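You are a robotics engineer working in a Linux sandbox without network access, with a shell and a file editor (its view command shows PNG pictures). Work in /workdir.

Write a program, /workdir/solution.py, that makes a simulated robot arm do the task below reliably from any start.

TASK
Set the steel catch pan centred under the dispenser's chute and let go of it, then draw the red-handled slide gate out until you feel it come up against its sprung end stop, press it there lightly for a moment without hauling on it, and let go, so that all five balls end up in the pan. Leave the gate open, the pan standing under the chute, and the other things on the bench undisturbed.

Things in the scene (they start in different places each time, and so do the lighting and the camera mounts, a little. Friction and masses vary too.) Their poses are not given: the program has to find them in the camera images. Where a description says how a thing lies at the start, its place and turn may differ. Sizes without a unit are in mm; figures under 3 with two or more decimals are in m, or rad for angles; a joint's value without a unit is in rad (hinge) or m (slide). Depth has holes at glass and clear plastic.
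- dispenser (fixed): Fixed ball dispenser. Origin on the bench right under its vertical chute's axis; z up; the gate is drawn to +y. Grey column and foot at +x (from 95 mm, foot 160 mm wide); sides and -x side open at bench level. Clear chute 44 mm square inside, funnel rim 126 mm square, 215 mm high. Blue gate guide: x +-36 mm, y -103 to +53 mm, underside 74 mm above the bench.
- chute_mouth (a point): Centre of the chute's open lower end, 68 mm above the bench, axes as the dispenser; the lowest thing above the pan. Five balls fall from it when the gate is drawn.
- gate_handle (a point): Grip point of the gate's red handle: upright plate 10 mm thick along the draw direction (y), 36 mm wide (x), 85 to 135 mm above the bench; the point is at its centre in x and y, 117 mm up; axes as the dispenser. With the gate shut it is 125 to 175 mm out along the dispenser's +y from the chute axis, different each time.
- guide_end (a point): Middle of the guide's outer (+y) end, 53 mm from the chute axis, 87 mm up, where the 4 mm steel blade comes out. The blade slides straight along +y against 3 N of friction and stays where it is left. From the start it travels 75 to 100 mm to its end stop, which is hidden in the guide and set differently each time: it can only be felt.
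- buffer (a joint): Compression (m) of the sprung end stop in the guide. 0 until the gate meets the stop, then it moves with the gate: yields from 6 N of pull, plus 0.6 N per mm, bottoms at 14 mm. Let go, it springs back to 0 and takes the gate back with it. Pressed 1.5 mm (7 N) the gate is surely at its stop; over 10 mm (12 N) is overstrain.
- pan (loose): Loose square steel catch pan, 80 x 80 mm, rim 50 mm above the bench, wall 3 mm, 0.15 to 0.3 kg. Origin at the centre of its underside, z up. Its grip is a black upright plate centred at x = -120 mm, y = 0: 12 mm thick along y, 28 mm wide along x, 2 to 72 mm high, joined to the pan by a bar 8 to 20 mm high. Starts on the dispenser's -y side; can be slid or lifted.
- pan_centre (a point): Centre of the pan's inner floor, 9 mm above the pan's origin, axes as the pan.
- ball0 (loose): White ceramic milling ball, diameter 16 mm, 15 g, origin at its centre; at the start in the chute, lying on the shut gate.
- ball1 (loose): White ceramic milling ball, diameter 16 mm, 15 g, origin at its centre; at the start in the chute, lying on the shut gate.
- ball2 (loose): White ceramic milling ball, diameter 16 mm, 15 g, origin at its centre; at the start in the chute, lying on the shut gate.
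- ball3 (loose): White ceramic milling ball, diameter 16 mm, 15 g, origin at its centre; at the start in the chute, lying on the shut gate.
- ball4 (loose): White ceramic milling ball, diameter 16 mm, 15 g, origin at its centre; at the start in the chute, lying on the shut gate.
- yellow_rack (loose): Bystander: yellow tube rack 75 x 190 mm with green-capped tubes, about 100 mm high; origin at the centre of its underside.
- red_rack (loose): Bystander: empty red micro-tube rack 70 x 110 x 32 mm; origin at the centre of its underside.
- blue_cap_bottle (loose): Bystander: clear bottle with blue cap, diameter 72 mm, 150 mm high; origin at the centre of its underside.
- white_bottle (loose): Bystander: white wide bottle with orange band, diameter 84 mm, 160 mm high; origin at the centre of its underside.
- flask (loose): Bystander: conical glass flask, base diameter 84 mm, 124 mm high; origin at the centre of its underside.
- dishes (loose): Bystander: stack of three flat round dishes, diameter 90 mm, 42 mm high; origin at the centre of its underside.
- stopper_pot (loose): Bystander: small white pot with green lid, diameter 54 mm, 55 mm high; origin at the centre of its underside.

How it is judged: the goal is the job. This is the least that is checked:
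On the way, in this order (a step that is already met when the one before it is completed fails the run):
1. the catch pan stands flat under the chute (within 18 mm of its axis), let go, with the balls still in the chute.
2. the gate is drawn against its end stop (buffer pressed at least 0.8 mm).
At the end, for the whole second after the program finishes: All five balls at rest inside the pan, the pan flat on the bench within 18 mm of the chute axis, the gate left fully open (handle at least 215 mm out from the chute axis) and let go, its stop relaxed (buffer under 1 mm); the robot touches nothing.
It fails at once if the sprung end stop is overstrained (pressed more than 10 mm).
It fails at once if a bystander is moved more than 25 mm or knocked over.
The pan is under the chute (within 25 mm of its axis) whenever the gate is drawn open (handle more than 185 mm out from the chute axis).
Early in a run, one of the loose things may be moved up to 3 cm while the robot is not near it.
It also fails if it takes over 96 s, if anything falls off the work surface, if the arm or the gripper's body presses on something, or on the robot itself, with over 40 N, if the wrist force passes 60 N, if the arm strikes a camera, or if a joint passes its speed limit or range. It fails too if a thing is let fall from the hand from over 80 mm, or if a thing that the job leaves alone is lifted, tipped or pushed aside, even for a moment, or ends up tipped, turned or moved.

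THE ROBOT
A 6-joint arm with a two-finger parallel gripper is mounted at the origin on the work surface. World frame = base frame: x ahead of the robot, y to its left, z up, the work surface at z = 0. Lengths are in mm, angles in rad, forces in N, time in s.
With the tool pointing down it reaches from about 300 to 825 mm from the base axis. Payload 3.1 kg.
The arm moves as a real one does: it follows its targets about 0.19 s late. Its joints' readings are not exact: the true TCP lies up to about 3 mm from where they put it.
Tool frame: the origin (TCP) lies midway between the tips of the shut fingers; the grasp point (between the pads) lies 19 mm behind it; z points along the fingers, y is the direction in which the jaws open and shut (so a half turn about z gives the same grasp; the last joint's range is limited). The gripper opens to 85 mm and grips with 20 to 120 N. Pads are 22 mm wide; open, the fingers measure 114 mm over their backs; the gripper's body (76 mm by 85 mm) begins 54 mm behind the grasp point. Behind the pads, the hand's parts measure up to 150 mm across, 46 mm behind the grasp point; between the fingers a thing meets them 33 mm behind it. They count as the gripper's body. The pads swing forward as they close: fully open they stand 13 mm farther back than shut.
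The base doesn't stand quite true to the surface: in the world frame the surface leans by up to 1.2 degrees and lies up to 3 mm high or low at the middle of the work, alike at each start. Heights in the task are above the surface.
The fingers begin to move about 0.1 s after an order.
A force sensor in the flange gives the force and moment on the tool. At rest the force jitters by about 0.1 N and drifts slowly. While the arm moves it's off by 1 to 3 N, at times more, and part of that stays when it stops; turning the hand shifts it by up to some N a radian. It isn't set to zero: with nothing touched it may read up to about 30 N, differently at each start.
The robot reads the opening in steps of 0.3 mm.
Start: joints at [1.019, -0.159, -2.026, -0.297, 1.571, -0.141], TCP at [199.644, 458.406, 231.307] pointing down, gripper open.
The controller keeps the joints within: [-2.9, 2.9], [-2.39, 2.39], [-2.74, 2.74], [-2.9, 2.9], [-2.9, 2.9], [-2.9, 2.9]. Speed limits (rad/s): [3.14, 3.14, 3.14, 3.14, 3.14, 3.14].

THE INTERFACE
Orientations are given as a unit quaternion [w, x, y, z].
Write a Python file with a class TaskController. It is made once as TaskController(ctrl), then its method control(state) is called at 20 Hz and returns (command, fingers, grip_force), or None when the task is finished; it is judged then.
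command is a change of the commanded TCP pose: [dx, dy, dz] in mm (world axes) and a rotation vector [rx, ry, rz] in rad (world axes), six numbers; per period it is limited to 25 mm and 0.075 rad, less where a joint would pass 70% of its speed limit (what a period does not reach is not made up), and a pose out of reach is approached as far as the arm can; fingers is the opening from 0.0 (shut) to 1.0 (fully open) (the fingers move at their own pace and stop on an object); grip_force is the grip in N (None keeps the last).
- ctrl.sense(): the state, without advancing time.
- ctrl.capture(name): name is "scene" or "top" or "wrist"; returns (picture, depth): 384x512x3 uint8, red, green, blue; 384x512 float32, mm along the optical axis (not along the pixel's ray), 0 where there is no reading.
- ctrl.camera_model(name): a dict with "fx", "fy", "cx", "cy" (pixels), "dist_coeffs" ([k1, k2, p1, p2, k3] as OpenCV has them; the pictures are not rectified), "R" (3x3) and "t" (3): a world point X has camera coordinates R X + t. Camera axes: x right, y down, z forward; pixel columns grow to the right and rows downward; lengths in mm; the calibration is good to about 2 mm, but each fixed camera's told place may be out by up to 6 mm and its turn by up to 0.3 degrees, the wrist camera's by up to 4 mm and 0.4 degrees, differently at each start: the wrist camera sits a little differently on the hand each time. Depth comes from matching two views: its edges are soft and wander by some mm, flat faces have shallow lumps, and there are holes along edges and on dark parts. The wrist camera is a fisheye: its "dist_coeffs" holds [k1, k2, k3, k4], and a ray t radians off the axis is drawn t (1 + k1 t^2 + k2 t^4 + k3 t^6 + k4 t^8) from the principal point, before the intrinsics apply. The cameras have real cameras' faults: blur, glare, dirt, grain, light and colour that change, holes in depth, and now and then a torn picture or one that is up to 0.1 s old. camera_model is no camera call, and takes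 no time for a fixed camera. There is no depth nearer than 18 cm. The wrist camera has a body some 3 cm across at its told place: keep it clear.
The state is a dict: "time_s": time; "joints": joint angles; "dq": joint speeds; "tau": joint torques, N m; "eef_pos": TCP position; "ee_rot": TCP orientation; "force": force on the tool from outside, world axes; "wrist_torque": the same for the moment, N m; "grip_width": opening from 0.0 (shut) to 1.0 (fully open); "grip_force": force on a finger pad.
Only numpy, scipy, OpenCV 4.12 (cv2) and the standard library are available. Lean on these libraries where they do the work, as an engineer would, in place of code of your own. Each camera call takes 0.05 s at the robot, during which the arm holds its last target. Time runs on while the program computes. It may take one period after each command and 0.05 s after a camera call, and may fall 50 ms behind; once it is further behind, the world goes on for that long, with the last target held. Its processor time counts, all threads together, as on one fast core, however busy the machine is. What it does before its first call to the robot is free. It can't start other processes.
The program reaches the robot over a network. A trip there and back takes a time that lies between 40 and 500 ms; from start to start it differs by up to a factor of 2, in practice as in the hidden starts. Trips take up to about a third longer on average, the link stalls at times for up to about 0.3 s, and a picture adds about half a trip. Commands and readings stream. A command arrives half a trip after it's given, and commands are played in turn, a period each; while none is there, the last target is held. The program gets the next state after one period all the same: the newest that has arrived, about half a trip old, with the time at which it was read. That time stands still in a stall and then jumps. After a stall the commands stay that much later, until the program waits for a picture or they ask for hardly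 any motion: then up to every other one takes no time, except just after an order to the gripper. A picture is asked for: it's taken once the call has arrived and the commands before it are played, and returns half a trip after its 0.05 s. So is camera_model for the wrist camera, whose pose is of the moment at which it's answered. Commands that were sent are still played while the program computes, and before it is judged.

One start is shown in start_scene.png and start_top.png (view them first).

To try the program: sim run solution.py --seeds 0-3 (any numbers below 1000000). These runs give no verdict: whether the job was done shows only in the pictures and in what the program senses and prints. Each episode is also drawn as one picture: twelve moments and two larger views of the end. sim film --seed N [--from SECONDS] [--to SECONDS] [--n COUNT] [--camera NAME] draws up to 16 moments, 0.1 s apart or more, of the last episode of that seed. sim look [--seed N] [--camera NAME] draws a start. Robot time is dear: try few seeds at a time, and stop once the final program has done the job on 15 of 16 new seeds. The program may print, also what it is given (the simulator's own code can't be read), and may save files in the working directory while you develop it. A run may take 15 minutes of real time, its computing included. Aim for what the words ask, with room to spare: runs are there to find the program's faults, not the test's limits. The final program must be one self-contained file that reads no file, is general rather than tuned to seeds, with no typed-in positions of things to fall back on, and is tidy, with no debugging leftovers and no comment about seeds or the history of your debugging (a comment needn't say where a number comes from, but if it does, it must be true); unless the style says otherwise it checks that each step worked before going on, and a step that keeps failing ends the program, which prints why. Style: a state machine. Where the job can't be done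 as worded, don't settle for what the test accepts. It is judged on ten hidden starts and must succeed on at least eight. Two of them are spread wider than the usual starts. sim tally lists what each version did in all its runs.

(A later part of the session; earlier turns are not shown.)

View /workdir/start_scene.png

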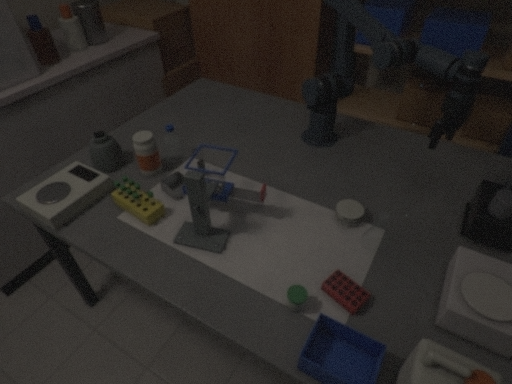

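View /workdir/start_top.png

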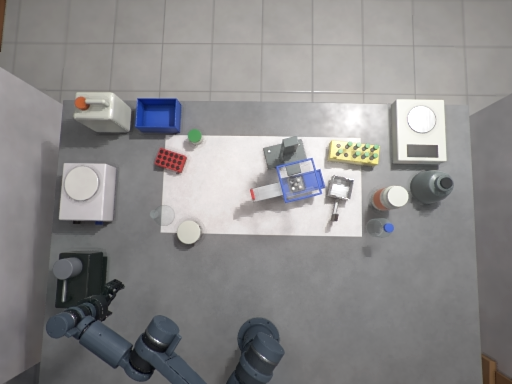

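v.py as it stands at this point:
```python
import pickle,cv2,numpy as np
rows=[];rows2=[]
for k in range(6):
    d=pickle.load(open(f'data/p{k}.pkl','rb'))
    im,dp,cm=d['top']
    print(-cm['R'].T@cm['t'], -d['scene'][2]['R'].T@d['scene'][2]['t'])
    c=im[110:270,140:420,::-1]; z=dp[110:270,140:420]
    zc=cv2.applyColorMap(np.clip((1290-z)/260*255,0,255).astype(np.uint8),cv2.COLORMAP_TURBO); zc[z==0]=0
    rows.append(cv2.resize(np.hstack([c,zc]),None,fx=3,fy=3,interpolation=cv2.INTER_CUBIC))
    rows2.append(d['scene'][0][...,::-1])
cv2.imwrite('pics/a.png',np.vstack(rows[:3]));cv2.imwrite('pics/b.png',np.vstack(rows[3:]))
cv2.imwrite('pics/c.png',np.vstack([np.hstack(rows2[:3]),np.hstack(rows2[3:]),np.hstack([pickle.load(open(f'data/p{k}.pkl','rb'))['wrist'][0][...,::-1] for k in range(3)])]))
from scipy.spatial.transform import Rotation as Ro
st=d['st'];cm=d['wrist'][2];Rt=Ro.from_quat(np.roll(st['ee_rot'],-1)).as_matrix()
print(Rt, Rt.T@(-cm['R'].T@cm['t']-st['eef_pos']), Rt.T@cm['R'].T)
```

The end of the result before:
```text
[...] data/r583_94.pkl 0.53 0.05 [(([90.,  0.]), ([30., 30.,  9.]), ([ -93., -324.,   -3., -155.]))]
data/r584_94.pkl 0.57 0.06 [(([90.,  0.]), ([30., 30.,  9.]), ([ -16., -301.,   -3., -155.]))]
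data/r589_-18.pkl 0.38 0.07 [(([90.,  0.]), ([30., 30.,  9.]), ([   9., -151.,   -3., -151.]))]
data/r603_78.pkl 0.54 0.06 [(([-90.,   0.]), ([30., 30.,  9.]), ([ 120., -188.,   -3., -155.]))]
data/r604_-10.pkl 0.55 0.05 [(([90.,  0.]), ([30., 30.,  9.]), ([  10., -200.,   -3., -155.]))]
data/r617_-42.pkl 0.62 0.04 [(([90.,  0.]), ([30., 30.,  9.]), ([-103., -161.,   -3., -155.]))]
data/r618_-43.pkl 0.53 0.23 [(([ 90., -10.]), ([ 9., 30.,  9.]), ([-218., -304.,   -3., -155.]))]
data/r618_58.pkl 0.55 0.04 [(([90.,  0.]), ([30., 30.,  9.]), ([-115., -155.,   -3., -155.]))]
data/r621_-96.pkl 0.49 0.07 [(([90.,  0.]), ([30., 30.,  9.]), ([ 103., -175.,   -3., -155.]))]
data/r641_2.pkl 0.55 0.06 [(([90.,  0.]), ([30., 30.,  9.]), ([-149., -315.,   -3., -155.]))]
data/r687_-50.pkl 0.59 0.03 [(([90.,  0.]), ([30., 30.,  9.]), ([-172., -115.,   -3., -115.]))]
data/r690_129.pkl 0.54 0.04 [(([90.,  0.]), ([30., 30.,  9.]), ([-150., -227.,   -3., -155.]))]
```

```bash
cd /workdir; awk 'length>112' solution.py; sim run solution.py --seeds 500,501,506,304,307 | grep -vE '  [a-z_]+_[a-z_]+$|survey|printed|drawn'; sim tally | tail -1
```

```text
seed 500: ran (73.02 s, 0.24 s of it while the program computed)
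  peaks (forces smoothed over 0.04 s; joint_speed as a share of its limit): {'wrist_N': 12.07, 'joint_speed': 0.45}
      7.7 s  taking the pan by its grip, leaning 0 degrees; room: pan 30 mm, hand 30 then 9 mm
     27.2 s  the pan stands 6.2 mm from the chute axis
     27.2 s  the pan is off centre
     42.5 s  the pan stands 0.6 mm from the chute axis
     65.0 s  stop 92 mm out, pressed 4.1 mm with 4.9 N more than sliding took
     71.2 s  the handle stands 244 mm out, 89 mm from shut
     71.2 s  done
seed 501: ran (59.03 s, 0.28 s of it while the program computed)
  peaks (forces smoothed over 0.04 s; joint_speed as a share of its limit): {'wrist_N': 11.17, 'joint_speed': 0.46}
      7.8 s  taking the pan by its grip, leaning 0 degrees; room: pan 18 mm, hand 30 then 9 mm
     26.7 s  the pan stands 5.9 mm from the chute axis
     50.9 s  stop 98 mm out, pressed 4.1 mm with 5.2 N more than sliding took
     57.1 s  the handle stands 248 mm out, 96 mm from shut
     57.1 s  done
seed 506: ran (56.46 s, 0.23 s of it while the program computed)
  peaks (forces smoothed over 0.04 s; joint_speed as a share of its limit): {'wrist_N': 9.44, 'joint_speed': 0.48}
      7.6 s  taking the pan by its grip, leaning 0 degrees; room: pan 30 mm, hand 30 then 9 mm
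     27.5 s  the pan stands 5.1 mm from the chute axis
     48.7 s  stop 87 mm out, pressed 4.0 mm with 5.7 N more than sliding took
     54.7 s  the handle stands 236 mm out, 86 mm from shut
     54.7 s  done
seed 304: ran (74.48 s, 0.34 s of it while the program computed)
  peaks (forces smoothed over 0.04 s; joint_speed as a share of its limit): {'wrist_N': 9.93, 'joint_speed': 0.46}
      8.4 s  taking the pan by its grip, leaning 0 degrees; room: pan 30 mm, hand 30 then 9 mm
     28.8 s  the pan stands 7.2 mm from the chute axis
     28.8 s  the pan is off centre
     43.9 s  the pan stands 1.9 mm from the chute axis
     66.4 s  stop 92 mm out, pressed 4.0 mm with 5.0 N more than sliding took
     72.5 s  the handle stands 243 mm out, 91 mm from shut
     72.5 s  done
seed 307: ran (75.19 s, 0.49 s of it while the program computed)
  peaks (forces smoothed over 0.04 s; joint_speed as a share of its limit): {'wrist_N': 9.61, 'joint_speed': 0.48}
      7.4 s  taking the pan by its grip, leaning -10 degrees; room: pan 10 mm, hand 30 then 9 mm
     28.0 s  the pan stands 6.5 mm from the chute axis
     28.0 s  the pan is off centre
     43.3 s  the pan stands 1.8 mm from the chute axis
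     67.6 s  stop 99 mm out, pressed 4.0 mm with 5.4 N more than sliding took
     73.5 s  the handle stands 227 mm out, 94 mm from shut
     73.5 s  done
5 run
version 21, solution.py as it stands: 5 runs, on seeds 304,307,500-501,506; peak wrist force 12 N, highest fall 59 mm, largest shift of a thing to be left alone 0 mm
```

```bash
cd /workdir; for r in 600-603 604-607; do sim run solution.py --seeds $r | grep -vE '  [a-z_]+_[a-z_]+$|survey|printed|drawn'; sim tally | tail -1; done
```

```text
seed 600: ran (60.18 s, 0.23 s of it while the program computed)
  peaks (forces smoothed over 0.04 s; joint_speed as a share of its limit): {'wrist_N': 10.05, 'joint_speed': 0.48}
      7.9 s  taking the pan by its grip, leaning 0 degrees; room: pan 30 mm, hand 30 then 9 mm
     28.2 s  the pan stands 3.3 mm from the chute axis
     52.1 s  stop 97 mm out, pressed 4.0 mm with 5.1 N more than sliding took
     58.3 s  the handle stands 247 mm out, 98 mm from shut
     58.3 s  done
seed 601: ran (58.03 s, 0.36 s of it while the program computed)
  peaks (forces smoothed over 0.04 s; joint_speed as a share of its limit): {'wrist_N': 10.57, 'joint_speed': 0.47}
      7.2 s  taking the pan by its grip, leaning 0 degrees; room: pan 30 mm, hand 30 then 9 mm
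     26.3 s  the pan stands 5.0 mm from the chute axis
     49.8 s  stop 95 mm out, pressed 4.1 mm with 5.4 N more than sliding took
     56.3 s  the handle stands 238 mm out, 92 mm from shut
     56.3 s  done
seed 602: ran (53.05 s, 0.49 s of it while the program computed)
  peaks (forces smoothed over 0.04 s; joint_speed as a share of its limit): {'wrist_N': 11.1, 'joint_speed': 0.48}
      7.1 s  taking the pan by its grip, leaning 40 degrees; room: pan 30 mm, hand 12 then 10 mm
     24.6 s  the pan stands 3.5 mm from the chute axis
     45.2 s  stop 84 mm out, pressed 4.2 mm with 5.8 N more than sliding took
     51.3 s  the handle stands 240 mm out, 85 mm from shut
     51.3 s  done
seed 603: ran (58.04 s, 0.32 s of it while the program computed)
  peaks (forces smoothed over 0.04 s; joint_speed as a share of its limit): {'wrist_N': 9.5, 'joint_speed': 0.47}
      7.7 s  taking the pan by its grip, leaning 0 degrees; room: pan 30 mm, hand 30 then 9 mm
     26.6 s  the pan stands 4.0 mm from the chute axis
     50.1 s  stop 95 mm out, pressed 4.1 mm with 5.0 N more than sliding took
     56.2 s  the handle stands 246 mm out, 94 mm from shut
     56.2 s  done
4 run
version 21, solution.py as it stands: 9 runs, on seeds 304,307,500-501,506,600-603; peak wrist force 12 N, highest fall 63 mm, largest shift of a thing to be left alone 0 mm
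seed 604: ran (52.85 s, 0.28 s of it while the program computed)
  peaks (forces smoothed over 0.04 s; joint_speed as a share of its limit): {'wrist_N': 10.96, 'joint_speed': 0.4}
      6.5 s  taking the pan by its grip, leaning 0 degrees; room: pan 30 mm, hand 28 then 9 mm
     25.9 s  the pan stands 5.4 mm from the chute axis
     44.8 s  stop 77 mm out, pressed 4.5 mm with 5.4 N more than sliding took
     50.9 s  the handle stands 231 mm out, 75 mm from shut
     50.9 s  done
seed 605: ran (70.92 s, 0.27 s of it while the program computed)
  peaks (forces smoothed over 0.04 s; joint_speed as a share of its limit): {'wrist_N': 11.03, 'joint_speed': 0.48}
      7.2 s  taking the pan by its grip, leaning -10 degrees; room: pan 30 mm, hand 30 then 9 mm
     28.3 s  the pan stands 6.9 mm from the chute axis
     28.3 s  the pan is off centre
     43.4 s  the pan stands 1.1 mm from the chute axis
     63.3 s  stop 81 mm out, pressed 4.4 mm with 5.1 N more than sliding took
     69.2 s  the handle stands 231 mm out, 82 mm from shut
     69.2 s  done
seed 606: ran (61.38 s, 0.26 s of it while the program computed)
  peaks (forces smoothed over 0.04 s; joint_speed as a share of its limit): {'wrist_N': 10.12, 'joint_speed': 0.47}
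      7.9 s  taking the pan by its grip, leaning 0 degrees; room: pan 30 mm, hand 30 then 9 mm
     29.3 s  the pan stands 2.7 mm from the chute axis
     53.4 s  stop 96 mm out, pressed 4.2 mm with 5.4 N more than sliding took
     59.6 s  the handle stands 224 mm out, 95 mm from shut
     59.6 s  done
seed 607: ran (78.83 s, 0.25 s of it while the program computed)
  peaks (forces smoothed over 0.04 s; joint_speed as a share of its limit): {'wrist_N': 10.87, 'joint_speed': 0.44}
      8.3 s  taking the pan by its grip, leaning 0 degrees; room: pan 30 mm, hand 30 then 9 mm
     28.5 s  the pan stands 6.3 mm from the chute axis
     28.5 s  the pan is off centre
     44.3 s  the pan stands 1.4 mm from the chute axis
     70.5 s  stop 103 mm out, pressed 4.2 mm with 5.4 N more than sliding took
     76.8 s  the handle stands 232 mm out, 98 mm from shut
     76.8 s  done
4 run
version 21, solution.py as it stands: 13 runs, on seeds 304,307,500-501,506,600-607; peak wrist force 12 N, highest fall 63 mm, largest shift of a thing to be left alone 0 mm
```

```bash
cd /workdir; for r in 608-611 612-615; do sim run solution.py --seeds $r | grep -vE '  [a-z_]+_[a-z_]+$|survey|printed|drawn'; sim tally | tail -1; done; python3 - <<'E'
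import cv2,numpy as np,glob
B=[cv2.resize(cv2.imread(glob.glob(f'pics/film_*_{s}.png')[0])[675:1075,:600],(500,333)) for s in range(600,616)]
cv2.imwrite('pics/b.png',np.vstack([np.hstack(B[i:i+4]) for i in range(0,16,4)]))
E
sed -n 1,100p solution.py
```

View /workdir/pics/b.png

```text
seed 608: ran (52.81 s, 0.29 s of it while the program computed)
  peaks (forces smoothed over 0.04 s; joint_speed as a share of its limit): {'wrist_N': 11.88, 'joint_speed': 0.49}
      7.1 s  taking the pan by its grip, leaning 0 degrees; room: pan 30 mm, hand 30 then 9 mm
     26.7 s  the pan stands 1.8 mm from the chute axis
     44.8 s  stop 77 mm out, pressed 4.4 mm with 5.7 N more than sliding took
     51.0 s  the handle stands 245 mm out, 75 mm from shut
     51.0 s  done
seed 609: ran (58.27 s, 0.27 s of it while the program computed)
  peaks (forces smoothed over 0.04 s; joint_speed as a share of its limit): {'wrist_N': 10.21, 'joint_speed': 0.47}
      7.7 s  taking the pan by its grip, leaning 0 degrees; room: pan 30 mm, hand 30 then 9 mm
     28.0 s  the pan stands 3.8 mm from the chute axis
     50.5 s  stop 92 mm out, pressed 4.3 mm with 5.5 N more than sliding took
     56.5 s  the handle stands 224 mm out, 93 mm from shut
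     56.5 s  done
seed 610: ran (57.44 s, 0.24 s of it while the program computed)
  peaks (forces smoothed over 0.04 s; joint_speed as a share of its limit): {'wrist_N': 10.29, 'joint_speed': 0.46}
      7.6 s  taking the pan by its grip, leaning 0 degrees; room: pan 30 mm, hand 30 then 9 mm
     28.9 s  the pan stands 4.5 mm from the chute axis
     49.4 s  stop 82 mm out, pressed 4.4 mm with 5.4 N more than sliding took
     55.7 s  the handle stands 241 mm out, 83 mm from shut
     55.7 s  done
seed 611: ran (73.08 s, 0.33 s of it while the program computed)
  peaks (forces smoothed over 0.04 s; joint_speed as a share of its limit): {'wrist_N': 10.0, 'joint_speed': 0.45}
      7.3 s  taking the pan by its grip, leaning 0 degrees; room: pan 30 mm, hand 30 then 9 mm
     27.4 s  the pan stands 6.6 mm from the chute axis
     27.4 s  the pan is off centre
     42.7 s  the pan stands 1.2 mm from the chute axis
     65.3 s  stop 92 mm out, pressed 4.5 mm with 5.4 N more than sliding took
     71.4 s  the handle stands 240 mm out, 88 mm from shut
     71.4 s  done
4 run
version 21, solution.py as it stands: 17 runs, on seeds 304,307,500-501,506,600-611; peak wrist force 12 N, highest fall 63 mm, largest shift of a thing to be left alone 0 mm
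seed 612: ran (54.65 s, 0.3 s of it while the program computed)
  peaks (forces smoothed over 0.04 s; joint_speed as a share of its limit): {'wrist_N': 11.36, 'joint_speed': 0.46}
      6.9 s  taking the pan by its grip, leaning 0 degrees; room: pan 30 mm, hand 30 then 9 mm
     25.9 s  the pan stands 5.5 mm from the chute axis
     46.8 s  stop 85 mm out, pressed 4.4 mm with 5.5 N more than sliding took
     52.9 s  the handle stands 230 mm out, 83 mm from shut
     52.9 s  done
seed 613: ran (55.49 s, 0.38 s of it while the program computed)
  peaks (forces smoothed over 0.04 s; joint_speed as a share of its limit): {'wrist_N': 9.7, 'joint_speed': 0.46}
      8.0 s  taking the pan by its grip, leaning 0 degrees; room: pan 30 mm, hand 30 then 9 mm
     27.3 s  the pan stands 3.7 mm from the chute axis
     47.4 s  stop 80 mm out, pressed 3.9 mm with 5.2 N more than sliding took
     53.6 s  the handle stands 248 mm out, 78 mm from shut
     53.6 s  done
seed 614: ran (53.53 s, 0.31 s of it while the program computed)
  peaks (forces smoothed over 0.04 s; joint_speed as a share of its limit): {'wrist_N': 10.85, 'joint_speed': 0.47}
      7.3 s  taking the pan by its grip, leaning 0 degrees; room: pan 30 mm, hand 30 then 9 mm
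     26.8 s  the pan stands 5.2 mm from the chute axis
     45.9 s  stop 79 mm out, pressed 4.1 mm with 5.5 N more than sliding took
     51.8 s  the handle stands 230 mm out, 78 mm from shut
     51.8 s  done
seed 615: ran (54.16 s, 0.24 s of it while the program computed)
  peaks (forces smoothed over 0.04 s; joint_speed as a share of its limit): {'wrist_N': 11.09, 'joint_speed': 0.52}
      6.7 s  taking the pan by its grip, leaning 30 degrees; room: pan 30 mm, hand 30 then 9 mm
     26.5 s  the pan stands 3.6 mm from the chute axis
     46.3 s  stop 82 mm out, pressed 4.4 mm with 5.4 N more than sliding took
     52.4 s  the handle stands 244 mm out, 80 mm from shut
     52.4 s  done
4 run
version 21, solution.py as it stands: 21 runs, on seeds 304,307,500-501,506,600-615; peak wrist force 12 N, highest fall 63 mm, largest shift of a thing to be left alone 0 mm
"""Set the catch pan under the dispenser's chute, then draw the gate to its sprung stop.

A state machine: each state is a generator that yields one robot command per period and
returns the name of the next state. Lengths are in mm. Things are located in the bench
frame (the world frame levelled to the measured surface), as poses (x, y, yaw).
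"""
import itertools
from collections import Counter, namedtuple
from operator import itemgetter

import cv2
import numpy as np
from scipy.optimize import least_squares
from scipy.spatial import KDTree
from scipy.spatial.transform import Rotation

PERIOD = 0.05
MAX_TRIES = 3
TRAVEL_Z = 290.0            # fingertips clear everything on the bench
FULL_OPENING = 85.0
PAD_TO_TIP = 19.0
ACCELERATION = 700.0
TURN_SPEED, TURN_ACCELERATION = 0.8, 3.0
BUMP_FORCE = 20.0           # a change of force that stops an ordinary move

RIM_Z, RIM_HALF = 215.0, 60.0   # funnel rim: height, and chute axis to the middle of a side
PAN_WALL = 38.5             # pan centre to the middle of a wall
GRIP_X = -120.0
GRIP_OPENING = 46.0
ABOVE_GRIP = 245.0          # lifts the hand from the grip to about travelling height
CENTRED = 6.0               # the pan is set again if it is farther from the chute axis
CENTRED_LIMIT = 10.0        # what is accepted at a second try, or when time is short
LATE = 40.0                 # seconds after which time is short
AMPLE_ROOM = 30.0           # around the pan, and around the hand where it takes the pan up
AMPLE_ROOM_UNDER = 8.0      # around the hand on the way under the guide, where there is never much

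HANDLE_TIP_Z = 101.0
HANDLE_THICKNESS = 10.0
HANDLE_OPENING = 36.0
HANDLE_PLAY = 2.5
RELEASE_OPENING = 48.0      # leaves room for the arm's and the stop's spring-back
GATE_OPEN = 215.0
FREE_TRAVEL = 58.0          # drawn briskly: the stop is at least 75 mm out
MAX_TRAVEL = 120.0
CREEP_SPEED = 4.0
STOP_STEP = 3.0             # the stop yields at this much more pull than sliding takes
STOP_RATE = 0.6             # and stiffens by this per mm
PRESS_DEPTH = 4.0
PRESS_RISE_LIMIT = 6.5      # pull, over the sliding force, at which pressing goes no further

# The arm's geometry, from a fit of TCP poses to joint readings.
SHOULDER_HEIGHT, WRIST_OFFSET, WRIST_LINK, TOOL_LENGTH = 234.2, 70.3, 207.7, 232.5
ELBOW_SPAN = (143.0, 680.0)  # usable distances from the shoulder to the fourth joint
LAST_JOINT_LIMIT = 2.8

# Search templates, as rows (x0, x1, y0, y1, weight); later rows overwrite earlier ones.
RIM_TEMPLATE = [(-85, 85, -85, 85, -0.3), (-65, 65, -65, 65, 1), (-54, 54, -54, 54, -0.5)]
PAN_TEMPLATE = [(-150, -40, -24, 24, -0.5), (-58, 58, -58, 58, -0.5), (-44, 44, -44, 44, 1),
                (-33, 33, -33, 33, -0.5), (-106, -40, -6, 6, 0.7), (-134, -106, -8, 8, 2)]

# Boxes as (low corner, high corner): the hand in the tool frame, the others in their own.
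HAND_BOXES = np.array([
    [(-12, -39, -50), (12, 39, 0)],          # fingers
    [(-16, -57, -65), (16, 57, -40)],        # linkage
    [(-16, -70, -112), (16, 70, -65)],
    [(-38, -43, -270), (38, 43, -73)],       # body and wrist
    [(38, -36, -165), (104, 10, -122)],      # camera on its mount
], float)
DISPENSER_BOXES = np.array([
    [(-36, -103, 74), (36, 53, 98)],         # guide
    [(-25, 53, 85), (25, 180, 135)],         # blade and handle
    [(-32, -32, 98), (32, 32, 140)],         # chute
    [(-41, -41, 140), (41, 41, 165)],        # funnel
    [(-52, -52, 165), (52, 52, 190)],
    [(-64, -64, 190), (64, 64, 216)],
    [(45, -30, 98), (105, 30, 160)],         # bracket
    [(105, -30, 0), (160, 30, 260)],         # column
    [(95, -80, 0), (190, 80, 15)],           # foot
], float)
PAN_BOXES = np.array([[(-40, -40, 0), (40, 40, 50)], [(-134, -6, 0), (-40, 6, 72)]], float)


# A way to hold the pan: the pads' centre in its frame, the thickness between the pads,
# how far the pan is lifted, and the hand's yaw and lean relative to it.
Grasp = namedtuple("Grasp", "point width lift yaw lean")
# The jaws close across the grip plate's width. That puts the wrist camera to one side (facing
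# forward it would strike the funnel) and leaves the hand free to lean sideways. The lift lets
# the pan's rim pass 11 mm under the chute.
GRIP_GRASPS = [Grasp((GRIP_X, 0.0, 54.0), 28.0, 7.0, yaw, lean)
               for yaw in (np.pi / 2, -np.pi / 2) for lean in np.radians(np.arange(-30, 61, 10))]
# If the grip is out of the fingers' reach under the guide, the pan is first drawn out by a wall,
# barely lifted: there are only 2 mm between the grip and the guide.
WALL_GRASPS = [Grasp((x, y, 44.0), 3.0, 1.2, yaw, lean)
               for x, y, yaw in ((0.0, -PAN_WALL, 0.0), (PAN_WALL, 0.0, -np.pi / 2))
               for lean in np.radians([0, 15, -15])]
# A route is a list of pan poses.
Carry = namedtuple("Carry", "grasp route pan_room room_at_pickup room_after")


class Failure(Exception):
```

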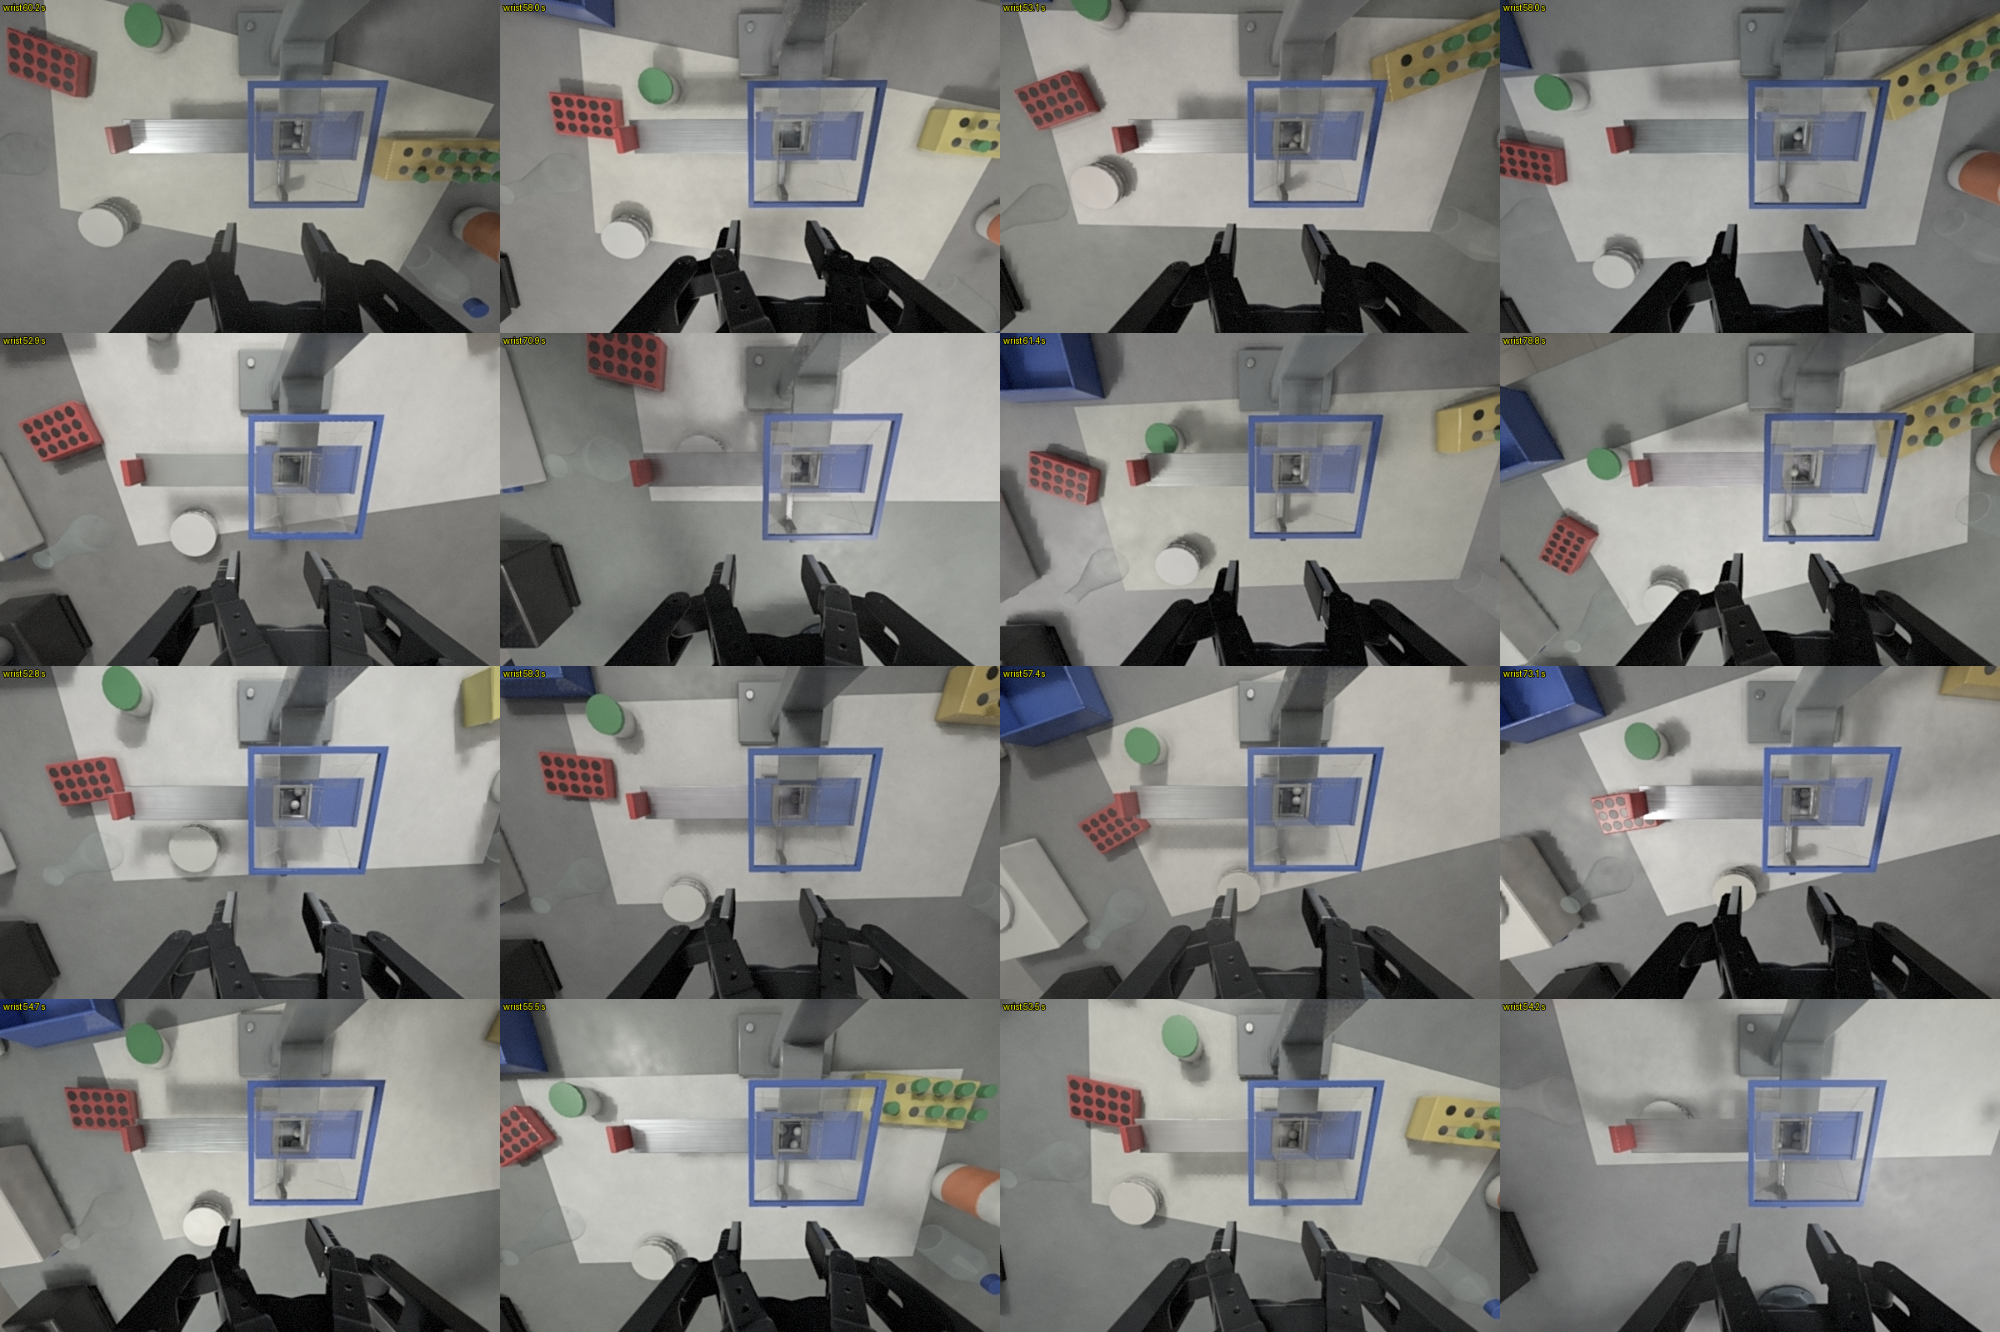

